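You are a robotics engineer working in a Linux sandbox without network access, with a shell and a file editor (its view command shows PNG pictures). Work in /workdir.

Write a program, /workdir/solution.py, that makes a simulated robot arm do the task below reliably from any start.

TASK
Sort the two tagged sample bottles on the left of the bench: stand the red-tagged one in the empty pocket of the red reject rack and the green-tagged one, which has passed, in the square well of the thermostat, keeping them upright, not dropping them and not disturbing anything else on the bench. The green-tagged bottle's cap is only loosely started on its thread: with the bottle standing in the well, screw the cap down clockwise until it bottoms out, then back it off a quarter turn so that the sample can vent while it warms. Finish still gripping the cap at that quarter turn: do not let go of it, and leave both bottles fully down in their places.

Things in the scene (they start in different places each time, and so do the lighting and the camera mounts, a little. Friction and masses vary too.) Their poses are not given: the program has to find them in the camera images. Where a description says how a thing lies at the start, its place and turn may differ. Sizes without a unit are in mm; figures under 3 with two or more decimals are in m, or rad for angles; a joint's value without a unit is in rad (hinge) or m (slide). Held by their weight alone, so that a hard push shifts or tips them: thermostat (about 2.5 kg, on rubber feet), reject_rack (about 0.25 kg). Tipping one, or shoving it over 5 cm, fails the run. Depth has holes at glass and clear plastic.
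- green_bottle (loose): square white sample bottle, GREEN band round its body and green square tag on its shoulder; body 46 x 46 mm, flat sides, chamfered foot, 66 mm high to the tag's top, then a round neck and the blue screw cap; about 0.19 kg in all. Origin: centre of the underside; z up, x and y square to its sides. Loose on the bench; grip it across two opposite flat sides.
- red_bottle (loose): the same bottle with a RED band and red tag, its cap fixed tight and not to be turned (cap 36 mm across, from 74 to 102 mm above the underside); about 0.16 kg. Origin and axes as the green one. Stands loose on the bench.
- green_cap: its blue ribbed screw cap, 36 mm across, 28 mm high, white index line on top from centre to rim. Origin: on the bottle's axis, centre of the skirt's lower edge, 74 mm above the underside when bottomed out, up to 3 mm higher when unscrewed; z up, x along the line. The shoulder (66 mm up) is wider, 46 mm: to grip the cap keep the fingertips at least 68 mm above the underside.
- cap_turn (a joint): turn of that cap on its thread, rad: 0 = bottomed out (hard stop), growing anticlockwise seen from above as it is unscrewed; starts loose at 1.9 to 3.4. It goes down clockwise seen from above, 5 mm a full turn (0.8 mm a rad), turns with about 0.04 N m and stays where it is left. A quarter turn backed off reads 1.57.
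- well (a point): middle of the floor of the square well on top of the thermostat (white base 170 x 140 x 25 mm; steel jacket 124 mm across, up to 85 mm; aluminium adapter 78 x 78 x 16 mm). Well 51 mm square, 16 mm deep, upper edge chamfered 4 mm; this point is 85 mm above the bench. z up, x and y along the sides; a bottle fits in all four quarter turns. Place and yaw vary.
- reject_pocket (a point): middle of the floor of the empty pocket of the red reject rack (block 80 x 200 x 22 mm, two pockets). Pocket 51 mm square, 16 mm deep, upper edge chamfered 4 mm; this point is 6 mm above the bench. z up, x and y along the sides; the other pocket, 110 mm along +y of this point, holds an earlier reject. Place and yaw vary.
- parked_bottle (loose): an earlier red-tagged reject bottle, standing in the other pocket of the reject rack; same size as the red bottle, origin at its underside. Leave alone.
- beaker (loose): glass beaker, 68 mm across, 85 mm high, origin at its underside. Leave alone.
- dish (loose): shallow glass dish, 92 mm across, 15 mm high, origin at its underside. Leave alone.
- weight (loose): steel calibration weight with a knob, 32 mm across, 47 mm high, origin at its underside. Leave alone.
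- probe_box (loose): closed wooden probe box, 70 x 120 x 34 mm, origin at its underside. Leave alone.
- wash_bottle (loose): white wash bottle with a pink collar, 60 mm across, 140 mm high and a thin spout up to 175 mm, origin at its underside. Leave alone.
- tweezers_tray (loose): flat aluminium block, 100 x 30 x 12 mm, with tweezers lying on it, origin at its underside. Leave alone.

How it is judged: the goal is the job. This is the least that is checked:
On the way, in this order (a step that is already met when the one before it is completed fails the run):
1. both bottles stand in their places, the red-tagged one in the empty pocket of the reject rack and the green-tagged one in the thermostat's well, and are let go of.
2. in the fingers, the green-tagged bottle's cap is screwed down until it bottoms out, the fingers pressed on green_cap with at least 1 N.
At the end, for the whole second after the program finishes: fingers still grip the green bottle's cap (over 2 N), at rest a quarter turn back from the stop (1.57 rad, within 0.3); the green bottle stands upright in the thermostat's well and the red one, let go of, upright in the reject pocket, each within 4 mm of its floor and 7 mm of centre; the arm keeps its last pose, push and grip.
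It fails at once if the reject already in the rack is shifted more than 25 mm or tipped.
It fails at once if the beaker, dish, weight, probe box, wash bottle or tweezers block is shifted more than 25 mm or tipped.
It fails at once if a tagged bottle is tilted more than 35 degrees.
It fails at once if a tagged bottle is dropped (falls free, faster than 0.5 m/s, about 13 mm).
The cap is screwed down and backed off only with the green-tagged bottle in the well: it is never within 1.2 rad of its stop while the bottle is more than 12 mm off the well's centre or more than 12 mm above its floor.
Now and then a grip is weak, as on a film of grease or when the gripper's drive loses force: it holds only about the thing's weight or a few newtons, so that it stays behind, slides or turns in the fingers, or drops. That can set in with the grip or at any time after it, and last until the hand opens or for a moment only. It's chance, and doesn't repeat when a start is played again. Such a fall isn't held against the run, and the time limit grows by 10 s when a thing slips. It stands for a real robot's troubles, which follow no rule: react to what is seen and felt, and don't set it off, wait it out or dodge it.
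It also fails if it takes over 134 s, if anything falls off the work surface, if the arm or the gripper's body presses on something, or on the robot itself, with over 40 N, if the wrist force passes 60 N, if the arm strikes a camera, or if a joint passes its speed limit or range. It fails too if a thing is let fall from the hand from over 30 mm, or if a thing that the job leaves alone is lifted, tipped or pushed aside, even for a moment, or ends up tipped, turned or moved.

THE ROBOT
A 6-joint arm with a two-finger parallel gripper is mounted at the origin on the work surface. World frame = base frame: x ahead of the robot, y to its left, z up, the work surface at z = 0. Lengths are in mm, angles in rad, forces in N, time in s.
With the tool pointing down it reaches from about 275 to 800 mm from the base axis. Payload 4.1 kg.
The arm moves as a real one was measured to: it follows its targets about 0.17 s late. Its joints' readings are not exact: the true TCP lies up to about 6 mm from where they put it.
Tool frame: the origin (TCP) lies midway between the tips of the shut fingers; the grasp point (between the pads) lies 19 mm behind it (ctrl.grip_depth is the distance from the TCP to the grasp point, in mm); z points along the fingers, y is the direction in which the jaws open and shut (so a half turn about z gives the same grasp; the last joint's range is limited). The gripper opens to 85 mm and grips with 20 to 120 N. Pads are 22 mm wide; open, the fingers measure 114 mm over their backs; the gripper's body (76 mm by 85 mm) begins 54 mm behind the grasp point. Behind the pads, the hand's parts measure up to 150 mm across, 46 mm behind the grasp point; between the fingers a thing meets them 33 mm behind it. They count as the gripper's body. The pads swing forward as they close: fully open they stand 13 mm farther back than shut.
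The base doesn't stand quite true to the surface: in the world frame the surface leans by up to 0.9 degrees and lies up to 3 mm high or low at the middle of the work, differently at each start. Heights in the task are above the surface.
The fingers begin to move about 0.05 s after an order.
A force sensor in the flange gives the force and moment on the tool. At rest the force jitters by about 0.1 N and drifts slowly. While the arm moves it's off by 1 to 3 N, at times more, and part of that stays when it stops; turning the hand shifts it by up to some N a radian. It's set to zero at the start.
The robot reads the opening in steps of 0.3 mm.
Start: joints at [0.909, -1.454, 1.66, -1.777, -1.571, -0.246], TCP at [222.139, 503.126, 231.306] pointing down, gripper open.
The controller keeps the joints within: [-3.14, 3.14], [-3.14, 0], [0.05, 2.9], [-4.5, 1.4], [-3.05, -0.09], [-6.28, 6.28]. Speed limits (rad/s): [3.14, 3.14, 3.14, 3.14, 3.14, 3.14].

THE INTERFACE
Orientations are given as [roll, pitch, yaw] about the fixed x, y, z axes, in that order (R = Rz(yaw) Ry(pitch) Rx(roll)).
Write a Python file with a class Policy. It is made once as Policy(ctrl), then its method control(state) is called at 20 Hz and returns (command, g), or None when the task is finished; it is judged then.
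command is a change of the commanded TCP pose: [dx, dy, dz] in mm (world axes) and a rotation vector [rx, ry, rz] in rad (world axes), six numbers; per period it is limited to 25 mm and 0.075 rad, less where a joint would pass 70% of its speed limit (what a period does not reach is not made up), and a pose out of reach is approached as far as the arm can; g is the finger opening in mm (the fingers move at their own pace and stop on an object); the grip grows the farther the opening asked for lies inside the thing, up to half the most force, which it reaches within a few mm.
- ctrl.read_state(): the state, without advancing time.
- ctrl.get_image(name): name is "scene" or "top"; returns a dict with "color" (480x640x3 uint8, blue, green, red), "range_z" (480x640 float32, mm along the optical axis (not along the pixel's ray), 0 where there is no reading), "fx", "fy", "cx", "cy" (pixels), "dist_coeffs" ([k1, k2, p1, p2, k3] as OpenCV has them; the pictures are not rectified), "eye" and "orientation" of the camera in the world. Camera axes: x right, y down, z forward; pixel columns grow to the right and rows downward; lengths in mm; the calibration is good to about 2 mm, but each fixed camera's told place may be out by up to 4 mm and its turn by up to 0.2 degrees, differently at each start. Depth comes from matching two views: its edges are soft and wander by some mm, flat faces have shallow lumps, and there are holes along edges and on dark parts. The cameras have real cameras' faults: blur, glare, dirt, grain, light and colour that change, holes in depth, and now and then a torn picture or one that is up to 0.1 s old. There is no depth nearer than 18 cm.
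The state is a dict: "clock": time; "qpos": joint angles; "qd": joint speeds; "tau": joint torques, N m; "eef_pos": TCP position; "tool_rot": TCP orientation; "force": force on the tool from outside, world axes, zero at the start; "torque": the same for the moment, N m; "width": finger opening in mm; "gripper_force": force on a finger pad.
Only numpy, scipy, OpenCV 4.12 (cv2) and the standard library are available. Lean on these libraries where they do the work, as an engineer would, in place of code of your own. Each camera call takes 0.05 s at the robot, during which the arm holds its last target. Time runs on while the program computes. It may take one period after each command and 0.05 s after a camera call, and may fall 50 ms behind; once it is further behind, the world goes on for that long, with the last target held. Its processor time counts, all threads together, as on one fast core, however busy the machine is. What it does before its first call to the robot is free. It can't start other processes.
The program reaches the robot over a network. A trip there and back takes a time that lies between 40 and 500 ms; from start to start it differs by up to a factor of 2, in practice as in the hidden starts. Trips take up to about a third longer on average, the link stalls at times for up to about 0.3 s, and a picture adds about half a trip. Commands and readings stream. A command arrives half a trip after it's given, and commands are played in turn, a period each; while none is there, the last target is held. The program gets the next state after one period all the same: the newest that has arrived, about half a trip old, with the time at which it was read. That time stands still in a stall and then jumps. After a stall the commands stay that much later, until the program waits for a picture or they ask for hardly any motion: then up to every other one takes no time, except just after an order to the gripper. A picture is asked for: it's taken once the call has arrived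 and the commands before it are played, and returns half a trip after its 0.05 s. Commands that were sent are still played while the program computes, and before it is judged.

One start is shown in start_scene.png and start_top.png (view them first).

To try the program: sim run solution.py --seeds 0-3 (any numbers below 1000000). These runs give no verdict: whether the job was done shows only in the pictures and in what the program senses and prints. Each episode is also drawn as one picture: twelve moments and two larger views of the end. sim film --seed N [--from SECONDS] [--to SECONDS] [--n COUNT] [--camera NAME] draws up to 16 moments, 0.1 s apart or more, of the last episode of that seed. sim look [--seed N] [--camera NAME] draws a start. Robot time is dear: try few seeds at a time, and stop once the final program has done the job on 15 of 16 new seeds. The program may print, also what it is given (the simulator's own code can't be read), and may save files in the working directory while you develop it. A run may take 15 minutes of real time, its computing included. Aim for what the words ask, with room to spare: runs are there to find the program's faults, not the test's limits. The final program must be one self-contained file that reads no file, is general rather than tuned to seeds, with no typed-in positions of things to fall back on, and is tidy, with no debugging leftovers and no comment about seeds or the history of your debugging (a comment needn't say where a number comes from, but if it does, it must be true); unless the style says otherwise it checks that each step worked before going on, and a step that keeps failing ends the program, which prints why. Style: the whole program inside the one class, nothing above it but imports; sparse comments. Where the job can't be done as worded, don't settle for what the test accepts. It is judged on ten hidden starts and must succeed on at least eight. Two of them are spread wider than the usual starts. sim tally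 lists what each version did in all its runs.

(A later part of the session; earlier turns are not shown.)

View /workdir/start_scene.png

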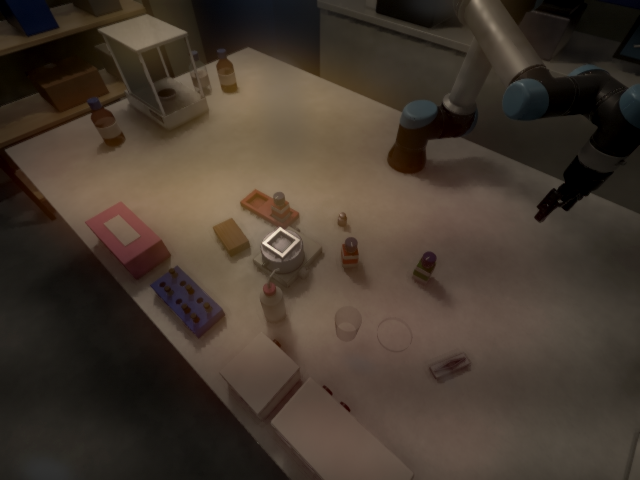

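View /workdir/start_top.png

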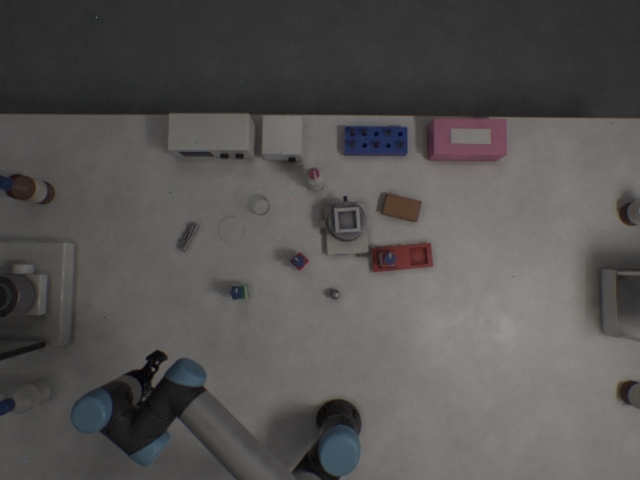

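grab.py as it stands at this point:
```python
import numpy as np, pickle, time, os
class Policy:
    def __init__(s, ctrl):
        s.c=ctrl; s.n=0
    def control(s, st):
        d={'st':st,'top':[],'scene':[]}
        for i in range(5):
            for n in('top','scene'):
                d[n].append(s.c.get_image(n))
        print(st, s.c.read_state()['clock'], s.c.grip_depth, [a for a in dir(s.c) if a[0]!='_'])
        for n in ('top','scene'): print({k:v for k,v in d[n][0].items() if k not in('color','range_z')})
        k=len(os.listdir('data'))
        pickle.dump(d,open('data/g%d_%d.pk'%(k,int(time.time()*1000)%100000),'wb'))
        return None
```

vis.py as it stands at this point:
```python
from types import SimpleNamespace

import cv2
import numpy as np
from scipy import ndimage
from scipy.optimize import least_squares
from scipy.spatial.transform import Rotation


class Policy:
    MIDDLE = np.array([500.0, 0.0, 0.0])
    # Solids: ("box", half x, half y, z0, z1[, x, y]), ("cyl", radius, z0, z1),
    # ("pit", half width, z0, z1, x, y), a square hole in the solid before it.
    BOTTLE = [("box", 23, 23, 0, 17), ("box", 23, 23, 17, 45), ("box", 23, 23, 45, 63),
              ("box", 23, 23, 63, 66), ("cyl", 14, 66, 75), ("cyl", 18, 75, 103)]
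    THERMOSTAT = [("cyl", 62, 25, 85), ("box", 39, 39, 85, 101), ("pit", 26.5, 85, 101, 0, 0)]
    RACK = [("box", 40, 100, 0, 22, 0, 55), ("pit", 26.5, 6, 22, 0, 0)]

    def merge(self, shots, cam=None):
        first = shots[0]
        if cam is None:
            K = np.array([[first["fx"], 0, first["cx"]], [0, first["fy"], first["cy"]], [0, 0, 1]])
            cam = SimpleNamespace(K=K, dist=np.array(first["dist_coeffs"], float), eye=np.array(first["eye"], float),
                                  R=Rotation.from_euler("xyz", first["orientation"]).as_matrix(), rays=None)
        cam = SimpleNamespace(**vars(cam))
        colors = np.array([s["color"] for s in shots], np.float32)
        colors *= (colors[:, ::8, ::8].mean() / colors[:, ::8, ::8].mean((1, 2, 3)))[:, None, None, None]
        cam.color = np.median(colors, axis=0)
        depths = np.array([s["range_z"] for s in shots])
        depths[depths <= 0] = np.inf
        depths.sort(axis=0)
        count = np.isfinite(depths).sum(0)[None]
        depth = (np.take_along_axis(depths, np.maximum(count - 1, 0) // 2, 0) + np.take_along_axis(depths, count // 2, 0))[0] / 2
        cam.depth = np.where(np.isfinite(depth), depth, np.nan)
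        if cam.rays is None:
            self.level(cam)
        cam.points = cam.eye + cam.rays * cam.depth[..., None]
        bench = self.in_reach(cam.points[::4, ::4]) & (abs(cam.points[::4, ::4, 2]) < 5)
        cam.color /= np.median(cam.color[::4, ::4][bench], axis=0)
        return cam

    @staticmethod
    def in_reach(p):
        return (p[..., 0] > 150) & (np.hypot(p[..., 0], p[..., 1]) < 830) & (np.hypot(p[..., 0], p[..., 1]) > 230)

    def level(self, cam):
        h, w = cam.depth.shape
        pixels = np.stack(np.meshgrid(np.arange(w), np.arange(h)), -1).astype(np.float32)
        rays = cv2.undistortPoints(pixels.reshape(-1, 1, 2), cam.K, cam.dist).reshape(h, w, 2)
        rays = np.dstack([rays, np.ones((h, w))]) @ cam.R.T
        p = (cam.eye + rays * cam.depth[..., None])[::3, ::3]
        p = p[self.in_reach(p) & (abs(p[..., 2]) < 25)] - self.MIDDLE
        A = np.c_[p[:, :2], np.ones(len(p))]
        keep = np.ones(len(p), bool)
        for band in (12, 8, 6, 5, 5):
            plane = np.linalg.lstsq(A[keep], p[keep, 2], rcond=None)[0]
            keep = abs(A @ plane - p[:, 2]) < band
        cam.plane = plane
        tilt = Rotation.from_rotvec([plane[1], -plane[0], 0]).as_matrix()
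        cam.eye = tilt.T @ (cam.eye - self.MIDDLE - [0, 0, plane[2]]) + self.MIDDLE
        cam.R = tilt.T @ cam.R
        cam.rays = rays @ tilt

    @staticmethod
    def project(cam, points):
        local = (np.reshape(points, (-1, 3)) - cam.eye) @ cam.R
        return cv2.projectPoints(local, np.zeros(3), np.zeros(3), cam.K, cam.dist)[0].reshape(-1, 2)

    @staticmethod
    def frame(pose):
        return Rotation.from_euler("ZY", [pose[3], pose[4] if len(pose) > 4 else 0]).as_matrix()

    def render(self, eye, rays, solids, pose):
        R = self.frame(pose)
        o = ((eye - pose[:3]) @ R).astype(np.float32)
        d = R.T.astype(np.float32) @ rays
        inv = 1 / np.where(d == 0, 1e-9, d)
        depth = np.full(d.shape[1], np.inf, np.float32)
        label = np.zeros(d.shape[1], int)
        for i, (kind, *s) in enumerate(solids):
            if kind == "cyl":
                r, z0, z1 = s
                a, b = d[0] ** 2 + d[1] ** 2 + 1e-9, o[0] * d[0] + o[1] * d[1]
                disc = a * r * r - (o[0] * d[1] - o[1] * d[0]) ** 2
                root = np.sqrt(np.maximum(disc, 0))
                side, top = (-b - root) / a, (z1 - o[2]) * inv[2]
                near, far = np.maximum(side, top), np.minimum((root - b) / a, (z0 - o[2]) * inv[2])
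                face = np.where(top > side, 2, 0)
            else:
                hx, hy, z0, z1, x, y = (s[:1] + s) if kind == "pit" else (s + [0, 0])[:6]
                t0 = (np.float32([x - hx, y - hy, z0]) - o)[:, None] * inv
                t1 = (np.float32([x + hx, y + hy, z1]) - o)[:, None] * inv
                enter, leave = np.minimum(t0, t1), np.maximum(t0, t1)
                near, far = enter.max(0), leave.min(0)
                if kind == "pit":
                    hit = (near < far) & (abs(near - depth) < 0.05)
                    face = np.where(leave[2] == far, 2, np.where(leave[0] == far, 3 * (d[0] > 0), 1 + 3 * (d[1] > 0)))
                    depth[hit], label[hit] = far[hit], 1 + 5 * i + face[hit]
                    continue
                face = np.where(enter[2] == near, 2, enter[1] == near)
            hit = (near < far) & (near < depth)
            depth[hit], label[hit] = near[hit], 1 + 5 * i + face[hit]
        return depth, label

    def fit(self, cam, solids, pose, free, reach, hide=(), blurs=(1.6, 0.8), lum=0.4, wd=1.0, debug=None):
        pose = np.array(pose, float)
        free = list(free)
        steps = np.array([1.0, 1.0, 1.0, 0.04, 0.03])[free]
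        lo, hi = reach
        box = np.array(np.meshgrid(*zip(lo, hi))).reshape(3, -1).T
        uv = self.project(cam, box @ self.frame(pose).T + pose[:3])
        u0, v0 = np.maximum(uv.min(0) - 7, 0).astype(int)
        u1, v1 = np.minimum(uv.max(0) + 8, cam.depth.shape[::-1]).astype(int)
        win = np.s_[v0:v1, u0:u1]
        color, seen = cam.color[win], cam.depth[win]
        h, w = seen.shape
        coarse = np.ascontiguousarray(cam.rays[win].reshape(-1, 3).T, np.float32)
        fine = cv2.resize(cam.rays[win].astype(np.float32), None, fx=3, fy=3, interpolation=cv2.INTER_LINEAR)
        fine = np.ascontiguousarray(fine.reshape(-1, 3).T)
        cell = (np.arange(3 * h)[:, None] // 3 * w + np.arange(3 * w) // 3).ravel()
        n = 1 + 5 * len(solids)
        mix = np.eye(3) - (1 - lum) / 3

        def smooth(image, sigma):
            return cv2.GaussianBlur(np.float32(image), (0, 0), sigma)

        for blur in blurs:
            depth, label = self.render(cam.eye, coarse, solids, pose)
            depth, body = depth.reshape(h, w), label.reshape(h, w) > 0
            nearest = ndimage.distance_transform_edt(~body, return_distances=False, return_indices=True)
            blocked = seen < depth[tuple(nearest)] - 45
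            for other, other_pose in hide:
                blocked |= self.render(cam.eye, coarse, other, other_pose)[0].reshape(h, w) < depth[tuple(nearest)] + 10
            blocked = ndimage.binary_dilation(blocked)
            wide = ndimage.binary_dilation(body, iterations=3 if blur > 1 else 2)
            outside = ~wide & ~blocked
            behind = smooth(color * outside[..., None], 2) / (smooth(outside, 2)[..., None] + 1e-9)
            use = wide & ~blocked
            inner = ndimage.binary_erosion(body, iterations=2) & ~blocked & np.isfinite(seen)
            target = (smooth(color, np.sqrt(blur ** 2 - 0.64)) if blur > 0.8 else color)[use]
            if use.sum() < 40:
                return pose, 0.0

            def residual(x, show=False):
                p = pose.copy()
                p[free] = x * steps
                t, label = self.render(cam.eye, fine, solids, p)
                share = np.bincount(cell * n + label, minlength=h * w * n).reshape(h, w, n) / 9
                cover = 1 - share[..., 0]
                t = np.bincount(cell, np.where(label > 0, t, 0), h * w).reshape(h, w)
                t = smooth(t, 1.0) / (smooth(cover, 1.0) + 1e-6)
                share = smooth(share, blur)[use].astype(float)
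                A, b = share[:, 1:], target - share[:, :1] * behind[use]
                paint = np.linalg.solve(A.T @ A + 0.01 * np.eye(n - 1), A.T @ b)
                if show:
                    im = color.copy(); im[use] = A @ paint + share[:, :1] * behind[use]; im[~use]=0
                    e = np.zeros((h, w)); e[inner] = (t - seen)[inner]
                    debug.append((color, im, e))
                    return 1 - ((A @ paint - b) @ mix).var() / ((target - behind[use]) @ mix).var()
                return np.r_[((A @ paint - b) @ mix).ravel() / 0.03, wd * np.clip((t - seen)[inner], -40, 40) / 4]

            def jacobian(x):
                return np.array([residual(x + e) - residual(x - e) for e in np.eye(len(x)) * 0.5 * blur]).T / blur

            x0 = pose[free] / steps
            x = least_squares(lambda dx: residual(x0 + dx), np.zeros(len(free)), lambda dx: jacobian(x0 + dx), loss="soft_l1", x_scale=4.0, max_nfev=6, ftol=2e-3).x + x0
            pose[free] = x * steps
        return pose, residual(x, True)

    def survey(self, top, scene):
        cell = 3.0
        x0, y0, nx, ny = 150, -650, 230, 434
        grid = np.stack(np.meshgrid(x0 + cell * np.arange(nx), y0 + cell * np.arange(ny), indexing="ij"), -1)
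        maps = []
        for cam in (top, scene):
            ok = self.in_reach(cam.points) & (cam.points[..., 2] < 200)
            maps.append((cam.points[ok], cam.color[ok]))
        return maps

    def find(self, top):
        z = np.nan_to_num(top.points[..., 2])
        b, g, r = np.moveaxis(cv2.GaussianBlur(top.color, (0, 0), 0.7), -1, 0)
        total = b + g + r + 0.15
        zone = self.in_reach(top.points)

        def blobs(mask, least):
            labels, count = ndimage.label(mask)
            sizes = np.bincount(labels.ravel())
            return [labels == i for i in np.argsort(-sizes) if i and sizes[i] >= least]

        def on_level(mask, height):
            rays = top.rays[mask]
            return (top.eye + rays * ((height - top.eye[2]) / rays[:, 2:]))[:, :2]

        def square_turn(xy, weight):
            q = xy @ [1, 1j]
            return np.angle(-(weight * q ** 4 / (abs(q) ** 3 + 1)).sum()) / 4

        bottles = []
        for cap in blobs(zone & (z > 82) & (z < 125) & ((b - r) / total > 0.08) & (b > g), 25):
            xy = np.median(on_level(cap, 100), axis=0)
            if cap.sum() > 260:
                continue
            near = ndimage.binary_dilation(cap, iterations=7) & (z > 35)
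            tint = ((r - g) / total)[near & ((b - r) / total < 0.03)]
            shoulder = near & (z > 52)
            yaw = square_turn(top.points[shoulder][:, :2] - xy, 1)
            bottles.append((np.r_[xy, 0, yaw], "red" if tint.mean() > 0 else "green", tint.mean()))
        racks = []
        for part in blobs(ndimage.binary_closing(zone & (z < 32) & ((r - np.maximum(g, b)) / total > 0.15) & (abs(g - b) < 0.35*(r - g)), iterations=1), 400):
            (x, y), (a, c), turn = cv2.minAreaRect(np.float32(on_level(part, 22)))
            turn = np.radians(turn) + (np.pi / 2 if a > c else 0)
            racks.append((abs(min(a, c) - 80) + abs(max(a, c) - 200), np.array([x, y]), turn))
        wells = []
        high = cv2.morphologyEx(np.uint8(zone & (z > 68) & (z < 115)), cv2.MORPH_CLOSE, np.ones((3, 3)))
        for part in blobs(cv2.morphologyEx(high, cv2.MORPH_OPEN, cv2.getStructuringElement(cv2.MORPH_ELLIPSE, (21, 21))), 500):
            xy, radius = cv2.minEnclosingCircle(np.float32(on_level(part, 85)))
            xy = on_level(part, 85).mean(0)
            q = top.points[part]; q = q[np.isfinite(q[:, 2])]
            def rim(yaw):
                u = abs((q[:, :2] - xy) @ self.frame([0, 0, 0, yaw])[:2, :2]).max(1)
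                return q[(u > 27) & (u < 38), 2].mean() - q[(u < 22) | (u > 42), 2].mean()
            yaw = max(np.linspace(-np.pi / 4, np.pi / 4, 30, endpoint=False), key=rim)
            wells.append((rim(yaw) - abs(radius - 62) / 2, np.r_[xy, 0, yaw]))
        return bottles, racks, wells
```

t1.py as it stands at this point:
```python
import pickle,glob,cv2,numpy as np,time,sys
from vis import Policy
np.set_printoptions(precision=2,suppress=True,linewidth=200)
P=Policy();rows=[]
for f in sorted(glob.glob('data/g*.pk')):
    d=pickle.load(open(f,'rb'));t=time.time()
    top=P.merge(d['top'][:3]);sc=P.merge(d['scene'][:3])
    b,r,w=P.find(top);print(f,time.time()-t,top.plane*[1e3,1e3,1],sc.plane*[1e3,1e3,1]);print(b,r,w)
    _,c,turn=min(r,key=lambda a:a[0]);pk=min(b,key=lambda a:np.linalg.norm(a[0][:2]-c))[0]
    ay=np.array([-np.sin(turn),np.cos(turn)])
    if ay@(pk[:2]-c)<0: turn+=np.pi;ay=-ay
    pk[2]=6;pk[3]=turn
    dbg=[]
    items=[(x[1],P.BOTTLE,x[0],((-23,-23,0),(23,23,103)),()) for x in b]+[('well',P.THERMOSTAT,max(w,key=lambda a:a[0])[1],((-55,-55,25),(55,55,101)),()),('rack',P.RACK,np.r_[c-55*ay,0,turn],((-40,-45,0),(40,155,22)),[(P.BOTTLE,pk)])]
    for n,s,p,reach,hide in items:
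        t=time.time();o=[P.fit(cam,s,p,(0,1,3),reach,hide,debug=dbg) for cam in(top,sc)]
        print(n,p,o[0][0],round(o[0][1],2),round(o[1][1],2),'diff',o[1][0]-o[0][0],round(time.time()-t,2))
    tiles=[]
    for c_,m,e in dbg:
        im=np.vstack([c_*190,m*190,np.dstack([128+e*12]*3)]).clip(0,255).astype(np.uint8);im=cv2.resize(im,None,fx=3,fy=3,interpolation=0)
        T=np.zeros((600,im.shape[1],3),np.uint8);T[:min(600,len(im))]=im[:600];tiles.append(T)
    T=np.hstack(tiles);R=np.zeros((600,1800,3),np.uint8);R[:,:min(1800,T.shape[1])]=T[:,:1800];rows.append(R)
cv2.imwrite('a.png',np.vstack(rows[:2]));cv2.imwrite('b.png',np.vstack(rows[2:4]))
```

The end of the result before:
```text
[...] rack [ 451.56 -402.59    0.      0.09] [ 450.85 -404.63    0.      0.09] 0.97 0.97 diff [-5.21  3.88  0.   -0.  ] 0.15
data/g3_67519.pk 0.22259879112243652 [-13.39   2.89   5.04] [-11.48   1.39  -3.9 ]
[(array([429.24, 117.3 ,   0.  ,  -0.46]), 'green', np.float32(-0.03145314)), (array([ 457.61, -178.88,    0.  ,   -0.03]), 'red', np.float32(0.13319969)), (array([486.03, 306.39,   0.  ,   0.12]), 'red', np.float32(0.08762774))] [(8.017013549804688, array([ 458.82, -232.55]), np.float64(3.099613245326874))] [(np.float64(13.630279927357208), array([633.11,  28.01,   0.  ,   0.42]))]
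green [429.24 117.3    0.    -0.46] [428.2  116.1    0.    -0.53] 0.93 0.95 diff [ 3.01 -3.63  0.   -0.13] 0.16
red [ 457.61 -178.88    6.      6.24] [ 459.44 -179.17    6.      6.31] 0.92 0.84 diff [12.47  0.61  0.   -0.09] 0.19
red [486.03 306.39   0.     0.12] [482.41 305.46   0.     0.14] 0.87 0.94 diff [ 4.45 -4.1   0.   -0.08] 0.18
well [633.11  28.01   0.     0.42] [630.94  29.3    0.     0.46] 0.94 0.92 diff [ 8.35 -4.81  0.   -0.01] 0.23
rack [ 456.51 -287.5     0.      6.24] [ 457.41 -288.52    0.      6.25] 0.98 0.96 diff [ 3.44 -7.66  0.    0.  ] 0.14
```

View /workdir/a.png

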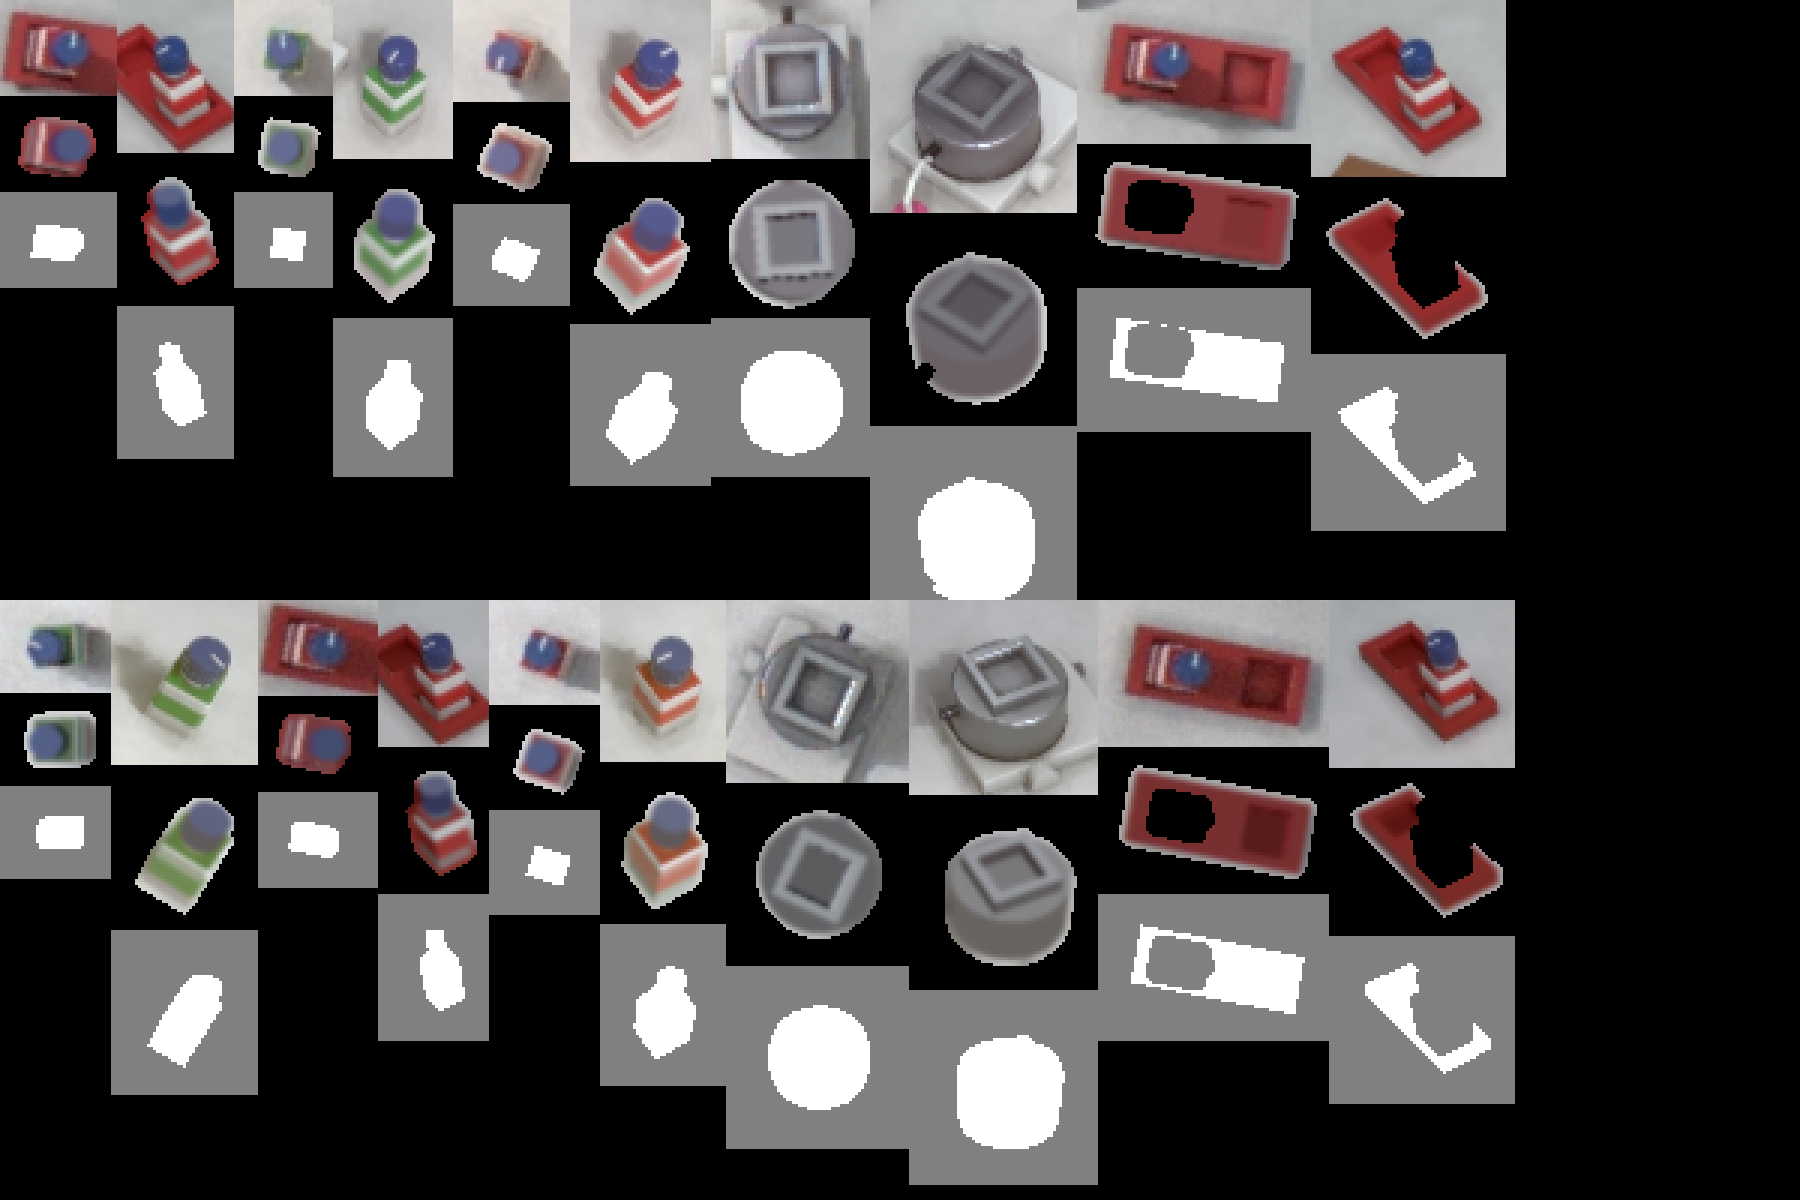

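```bash
cd /workdir; sed -i 's/h \* w).reshape(h, w)$/h * w).reshape(h, w) \/ 9/' vis.py; grep -n "np.where(label > 0, t" vis.py; export OMP_NUM_THREADS=1 OPENBLAS_NUM_THREADS=1; python3 t1.py | grep diff
cat > t2.py <<'E'
import pickle,glob,cv2,numpy as np,time,sys
from vis import Policy
np.set_printoptions(precision=2,suppress=True,linewidth=200)
P=Policy();C=[]
for f in sorted(glob.glob('data/g*.pk')):
    d=pickle.load(open(f,'rb'))
    top=P.merge(d['top']);sc=P.merge(d['scene'])
    for b in P.find(top)[0]:
        if b[0][1]>0: C.append((sc,P.fit(sc,P.BOTTLE,b[0],(0,1,3),((-23,-23,0),(23,23,103)),debug=[])[0]))
def model(a,b,c,z0=0,r=14):
    return [("box", 23, 23, z0, a), ("box", 23, 23, a, b), ("box", 23, 23, b, c),("box", 23, 23, c, 66), ("cyl", r, 66, 75), ("cyl", 18, 75, 103)]
x=[17,45,63,0,14]
def sc_(x): return np.mean([P.fit(c,model(*x),p,(0,1,3),((-23,-23,0),(23,23,103)),blurs=(0.8,),debug=[])[1] for c,p in C])
for rep in range(2):
  for i,ds in enumerate([(-4,-2,0,2,4,6),(-6,-4,-2,0,2,4),(-2,-1,0,1,2),(0,2),(-2,0,2)]):
    s=[sc_(x[:i]+[x[i]+d]+x[i+1:]) for d in ds];print(i,x[i],ds,np.array(s)*100);x[i]+=ds[np.argmax(s)]
print(x)
E
python3 t2.py
```

View /workdir/b.png

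```text
150:                t = np.bincount(cell, np.where(label > 0, t, 0), h * w).reshape(h, w) / 9
red [ 574.56 -304.24    6.      6.15] [ 574.56 -304.24    6.      6.15] 0.91 0.92 diff [-0.58 -2.36  0.   -0.01] 0.16
green [539.2  123.59   0.    -0.19] [538.13 122.05   0.    -0.16] 0.87 0.92 diff [0.79 3.95 0.   0.01] 0.17
red [503.4  291.62   0.    -0.29] [500.12 293.12   0.    -0.34] 0.85 0.92 diff [-0.91  4.63  0.    0.04] 0.25
well [624.75  -9.45   0.     0.1 ] [624.26 -10.06   0.     0.09] 0.93 0.96 diff [4.21 3.1  0.   0.01] 0.17
rack [ 558.27 -410.02    0.      6.15] [ 559.   -412.01    0.      6.15] 0.96 0.99 diff [ 1.85  0.54  0.   -0.  ] 0.15
green [454.81 395.99   0.     0.09] [456.34 397.46   0.    -0.  ] 0.91 0.88 diff [-6.46  3.43  0.    0.02] 0.21
red [ 486.86 -288.93    6.      6.1 ] [ 488.23 -287.43    6.      6.06] 0.92 0.9 diff [-8.67 -0.51  0.    0.03] 0.17
red [607.06 222.46   0.    -0.32] [607.16 222.15   0.    -0.3 ] 0.91 0.93 diff [-4.49  2.93  0.   -0.03] 0.2
well [471.82  16.76   0.    -0.42] [471.95  16.39   0.    -0.43] 0.91 0.96 diff [-6.34  5.19  0.    0.03] 0.28
rack [ 469.83 -394.88    0.      6.1 ] [ 469.43 -396.7     0.      6.11] 0.98 0.99 diff [-6.69  3.46  0.   -0.01] 0.22
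green [455.69 260.53   0.     0.42] [457.11 258.84   0.     0.48] 0.9 0.88 diff [-4.06 -2.12  0.   -0.07] 0.19
red [ 439.66 -292.36    6.      0.09] [ 440.67 -293.      6.      0.06] 0.92 0.88 diff [-6.38 -0.78  0.    0.01] 0.18
red [445.86 151.27   0.    -0.16] [447.44 151.43   0.    -0.17] 0.85 0.88 diff [-6.38 -0.46  0.    0.01] 0.2
well [ 541.76 -161.25    0.     -0.52] [ 540.91 -161.06    0.     -0.49] 0.93 0.93 diff [-3.65 -0.25  0.   -0.01] 0.2
rack [ 451.56 -402.59    0.      0.09] [ 450.86 -404.54    0.      0.09] 0.97 0.97 diff [-5.15  3.54  0.   -0.  ] 0.15
green [429.24 117.3    0.    -0.46] [427.91 116.48   0.    -0.52] 0.93 0.95 diff [ 2.38 -4.6   0.   -0.06] 0.21
red [ 457.61 -178.88    6.      6.24] [ 460.06 -180.14    6.      6.3 ] 0.93 0.88 diff [ 4.93 -6.6   0.   -0.04] 0.25
red [486.03 306.39   0.     0.12] [482.23 306.07   0.     0.09] 0.88 0.94 diff [ 3.62 -4.82  0.   -0.03] 0.27
well [633.11  28.01   0.     0.42] [631.63  29.35   0.     0.45] 0.94 0.92 diff [ 6.71 -5.9   0.   -0.  ] 0.28
rack [ 456.51 -287.5     0.      6.24] [ 457.43 -288.13    0.      6.25] 0.98 0.96 diff [ 3.13 -8.09  0.   -0.  ] 0.17
0 17 (-4, -2, 0, 2, 4, 6) [89.68 90.38 91.12 91.86 92.53 93.02]
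1 45 (-6, -4, -2, 0, 2, 4) [91.48 92.02 92.57 93.02 93.29 93.42]
2 63 (-2, -1, 0, 1, 2) [93.41 93.41 93.42 93.37 93.32]
3 0 (0, 2) [93.42 93.21]
4 14 (-2, 0, 2) [93.36 93.42 93.4 ]
0 23 (-4, -2, 0, 2, 4, 6) [92.4  92.92 93.42 93.64 93.74 93.63]
1 49 (-6, -4, -2, 0, 2, 4) [93.09 93.4  93.69 93.74 93.57 93.42]
2 63 (-2, -1, 0, 1, 2) [93.66 93.72 93.74 93.76 93.68]
3 0 (0, 2) [93.76 93.55]
4 14 (-2, 0, 2) [93.7  93.76 93.76]
[27, 49, 64, 0, 14]
```

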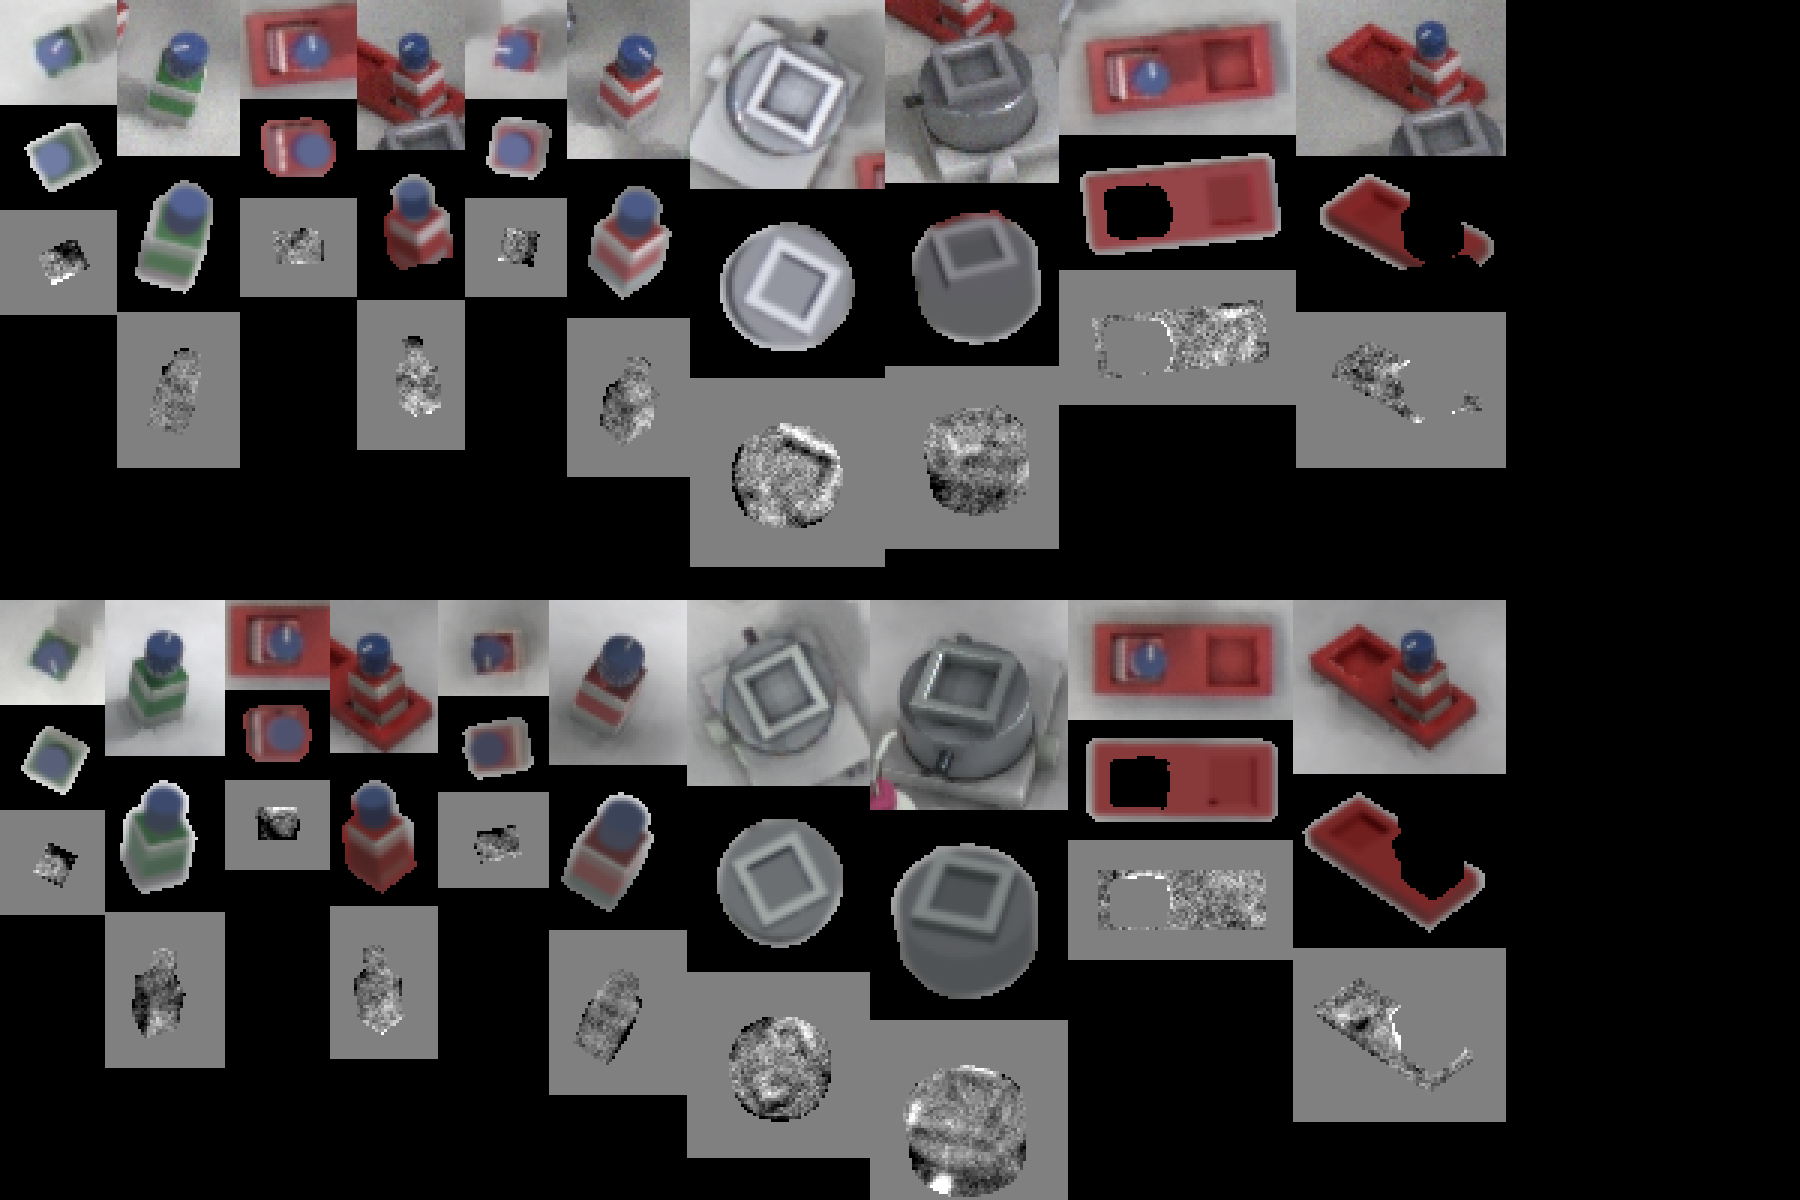

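```bash
cd /workdir; export OMP_NUM_THREADS=1 OPENBLAS_NUM_THREADS=1
python3 - <<'E'
s=open('vis.py').read()
s=s.replace('0, 17), ("box", 23, 23, 17, 45), ("box", 23, 23, 45, 63)','0, 27), ("box", 23, 23, 27, 49), ("box", 23, 23, 49, 64)').replace('23, 63, 66','23, 64, 66')
open('vis.py','w').write(s)
E
sim run grab.py --seeds 4-9 | grep seed
cat > t3.py <<'E'
import pickle,glob,cv2,numpy as np,time,sys
from vis import Policy
np.set_printoptions(precision=2,suppress=True,linewidth=200)
P=Policy();D=[]
for f in sorted(glob.glob('data/g*.pk')):
    d=pickle.load(open(f,'rb'));t=time.time()
    top=P.merge(d['top'][:3]);sc=P.merge(d['scene'][:3])
    b,r,w=P.find(top);print(len(b),len(r),len(w),[round(float(x[2]),3) for x in b],round(r[0][0],1),round(w[0][0],1),top.plane*[1e3,1e3,1],sc.plane*[1e3,1e3,1])
    _,c,turn=min(r,key=lambda a:a[0]);pk=min(b,key=lambda a:np.linalg.norm(a[0][:2]-c))[0]
    ay=np.array([-np.sin(turn),np.cos(turn)])
    if ay@(pk[:2]-c)<0: turn+=np.pi;ay=-ay
    pk[2]=6;pk[3]=turn
    b.sort(key=lambda x:x[0][1])
    items=[(x[1],P.BOTTLE,x[0],((-23,-23,0),(23,23,103)),()) for x in b]+[('well',P.THERMOSTAT,max(w,key=lambda a:a[0])[1],((-55,-55,25),(55,55,101)),()),('rack',P.RACK,np.r_[c-55*ay,0,turn],((-40,-45,0),(40,155,22)),[(P.BOTTLE,pk)])]
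    D.append((top,sc,items))
for kw in (dict(),dict(wd=.3),dict(wd=.3,lum=1),dict(wd=0.3,lum=.15),dict(wd=0.01)):
    E=[];Y=[];S=[]
    for top,sc,items in D:
        o=np.array([[P.fit(cam,s,p,(0,1,3),reach,hide,debug=[],**kw)[0] for cam in(top,sc)] for n,s,p,reach,hide in items])
        a=o[:,0,:2]@[1,1j];b=o[:,1,:2]@[1,1j];a-=a.mean();b-=b.mean();k=(a.conj()@b)/(a.conj()@a);e=b-a*k/abs(k);E.append(e);S.append(abs(k)-1);Y.append(o[:,1,3]-o[:,0,3])
    E=np.array(E);print(kw,'mean',E.mean(0),'sd',E.std(0),'yaw',np.std(Y,0)*57,np.array(S)*1e3)
E
python3 t3.py
```

```text
seed 4: ran (6.58 s)
seed 5: ran (5.7 s)
seed 6: ran (7.52 s)
seed 7: ran (6.11 s)
seed 8: ran (5.57 s)
seed 9: ran (7.6 s)
3 1 1 [0.16, -0.023, 0.09] 1.5 13.7 [15.6   2.25  4.13] [16.05  3.04 -5.06]
3 1 1 [-0.041, 0.148, 0.095] 4.8 14.0 [ 5.42 10.35 -1.22] [ 3.05 13.99 -5.7 ]
3 1 1 [-0.029, 0.142, 0.079] 3.3 13.6 [-0.52  9.7  -0.12] [-3.95 10.87  7.95]
3 1 1 [-0.031, 0.133, 0.088] 8.0 13.6 [-13.39   2.89   5.04] [-11.48   1.39  -3.9 ]
3 1 1 [0.137, -0.022, 0.058] 3.7 14.4 [-0.37 13.17 -2.54] [-1.89 12.   -3.34]
3 1 1 [-0.04, 0.079, 0.155] 3.8 13.5 [ 9.32 11.38  0.14] [ 4.51 12.52  3.52]
3 1 1 [-0.029, 0.099, 0.125] 6.2 13.0 [-9.19 -3.17  5.58] [-10.16  -1.54   8.19]
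3 1 1 [-0.055, 0.105, 0.153] 5.0 13.5 [-10.46  -1.08   8.14] [-9.31  2.31  0.96]
3 1 1 [-0.028, 0.13, 0.122] 4.9 12.4 [-5.1  -0.94  1.8 ] [-4.26 -4.02 -0.19]
3 1 1 [-0.024, 0.133, 0.06] 10.5 14.0 [-9.36 -5.25  1.72] [-8.82 -2.16 -4.53]
{} mean [-0.13-0.7j  -0.84+0.94j -0.28+0.5j   1.84+0.03j -0.59-0.77j] sd [1.09 1.5  1.35 1.4  1.65] yaw [3.47 1.88 2.82 0.92 0.19] [ 6.96  1.21 -6.23  7.12  5.19  0.53  0.99  8.42  1.49  4.16]
{'wd': 0.3} mean [-0.08-0.92j -0.82+0.98j -0.55+0.86j  2.31+0.06j -0.86-0.98j] sd [1.32 1.42 1.78 1.52 1.65] yaw [4.16 2.63 4.9  0.78 0.21] [ 7.51  1.15 -5.93  8.66  5.82  1.4   1.5   8.7   1.23  8.5 ]
{'wd': 0.3, 'lum': 1} mean [ 1.66-0.6j  -1.31+1.11j -0.27+0.85j  1.84-0.1j  -1.92-1.27j] sd [2.32 1.51 1.79 1.63 2.03] yaw [2.8  3.12 8.62 0.66 0.2 ] [ 7.21  0.85 -4.83  8.53  5.47  0.82  2.21  7.89  2.09  8.89]
{'wd': 0.3, 'lum': 0.15} mean [-0.52-1.18j -0.31+0.81j -0.64+0.58j  1.98+0.36j -0.52-0.56j] sd [1.18 1.28 1.65 1.42 1.53] yaw [2.54 5.2  7.52 0.69 0.23] [ 7.19 -0.17 -5.91  8.46  4.81  0.71  0.75  8.68  0.99  5.88]
{'wd': 0.01} mean [-0.05-0.83j -0.76+0.9j  -0.61+0.85j  2.35+0.12j -0.93-1.04j] sd [1.49 1.37 1.86 1.57 1.51] yaw [2.61 5.12 7.54 0.76 0.2 ] [ 8.03  0.57 -4.97  9.46  5.25  0.75  1.36  8.06  0.97  8.81]
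```

```bash
cd /workdir; export OMP_NUM_THREADS=1 OPENBLAS_NUM_THREADS=1
python3 - <<'E'
s=open('vis.py').read()
s=s.replace('''        cam.plane = plane
''','''        cam.plane = plane
        cam.gain = cam.eye[2] / (cam.eye[2] - plane[2] * self.KS)
        plane = plane * [1, 1, 1 - self.KS]
''').replace("        cam.points = cam.eye","        cam.depth *= cam.gain\n        cam.points = cam.eye").replace("    BOTTLE =","    KS = 1.0\n    BOTTLE =")
s=s.replace("paint = np.linalg.solve(A.T @ A + 0.01 * np.eye(n - 1), A.T @ b)","paint = np.linalg.solve(A.T @ A + ridge, A.T @ b)")
s=s.replace("        mix = np.eye","        ridge = lam * np.kron(np.eye(len(solids)), np.eye(5) - 0.2) + 0.01 * np.eye(n - 1)\n        mix = np.eye").replace("wd=1.0,","wd=1.0, lam=0.0,")
open('vis.py','w').write(s)
s=open('t3.py').read()
s=s.replace("P=Policy();","P=Policy();P.KS=float(sys.argv[1]);").replace(";print(len(b)",";(len(b)").replace("(dict(),dict(wd=.3),dict(wd=.3,lum=1),dict(wd=0.3,lum=.15),dict(wd=0.01))","(dict(),dict(lam=1,wd=.6),dict(lam=4,wd=.6),dict(lam=1,wd=.6,lum=.2))")
s=s.replace("a-=a.mean()","M.append(b.mean()-a.mean());a-=a.mean()").replace("E=[];","E=[];M=[];").replace("np.array(S)*1e3)","np.array(S)*1e3,np.std(M))")
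open('t3.py','w').write(s)
E
python3 t3.py 1 > o1 & python3 t3.py .6 >o2; wait; cat o1 o2
```

```text
{} mean [-0.09-0.16j -0.81+0.65j -0.16-0.17j  1.73-0.13j -0.66-0.19j] sd [1.22 1.06 1.7  1.02 1.13] yaw [3.46 1.76 1.85 0.82 0.25] [-1.43 -5.13  3.67 -1.43  4.09  4.88  6.95  3.1  -0.16 -1.45] 6.093306505025308
{'lam': 1, 'wd': 0.6} mean [-0.48-0.49j -0.82+0.63j -0.12-0.06j  1.87-0.09j -0.45+0.01j] sd [1.15 0.83 1.62 1.14 1.13] yaw [3.01 2.35 2.29 0.86 0.22] [-2.73 -5.3   4.55 -0.85  3.25  4.72  6.82  4.09 -0.41 -0.4 ] 6.121497037900269
{'lam': 4, 'wd': 0.6} mean [-0.55-0.37j -0.69+0.43j -0.13-0.09j  1.72+0.04j -0.35-0.01j] sd [1.11 0.83 1.59 1.12 1.17] yaw [3.27 2.53 2.11 0.69 0.21] [-2.37 -5.62  4.42 -1.36  3.19  3.26  6.73  3.03 -0.62 -0.57] 6.133962192410699
{'lam': 1, 'wd': 0.6, 'lum': 0.2} mean [-0.71-0.49j -0.53+0.47j -0.12-0.14j  1.52+0.08j -0.17+0.09j] sd [1.07 0.93 1.63 0.93 1.17] yaw [3.56 1.62 1.99 0.59 0.23] [-2.3  -5.73  3.64 -1.46  3.44  4.57  6.79  3.57 -1.1  -1.19] 6.1588668100882575
{} mean [-0.34-0.27j -0.83+0.64j -0.17+0.08j  1.78-0.08j -0.45-0.38j] sd [0.94 1.09 1.27 1.08 0.92] yaw [2.78 5.06 2.41 0.82 0.21] [ 1.39 -2.92 -0.05  1.95  4.18  3.14  4.46  5.03  0.53  0.15] 5.4857434899378985
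{'lam': 1, 'wd': 0.6} mean [-0.44-0.64j -0.76+0.64j -0.23+0.3j   1.94+0.01j -0.51-0.3j ] sd [0.82 0.79 1.   1.21 0.97] yaw [2.66 2.3  2.71 0.69 0.21] [ 1.75 -2.88  0.8   2.45  3.97  3.16  4.35  5.67 -0.27  2.44] 5.44329081252881
{'lam': 4, 'wd': 0.6} mean [-0.48-0.74j -0.77+0.61j -0.18+0.27j  1.86+0.13j -0.43-0.27j] sd [0.74 0.86 0.95 1.09 0.96] yaw [3.14 2.57 2.54 0.76 0.21] [ 1.7  -2.99  1.14  2.63  3.98  2.21  4.48  5.56 -0.22  1.96] 5.473278052195041
{'lam': 1, 'wd': 0.6, 'lum': 0.2} mean [-0.57-0.69j -0.52+0.57j -0.16+0.1j   1.48+0.13j -0.22-0.11j] sd [0.83 0.8  1.06 0.96 0.96] yaw [2.96 1.61 1.75 0.7  0.26] [ 0.84 -3.27  0.13  1.37  4.02  2.07  4.58  5.64 -0.75  0.91] 5.473746864050189
```

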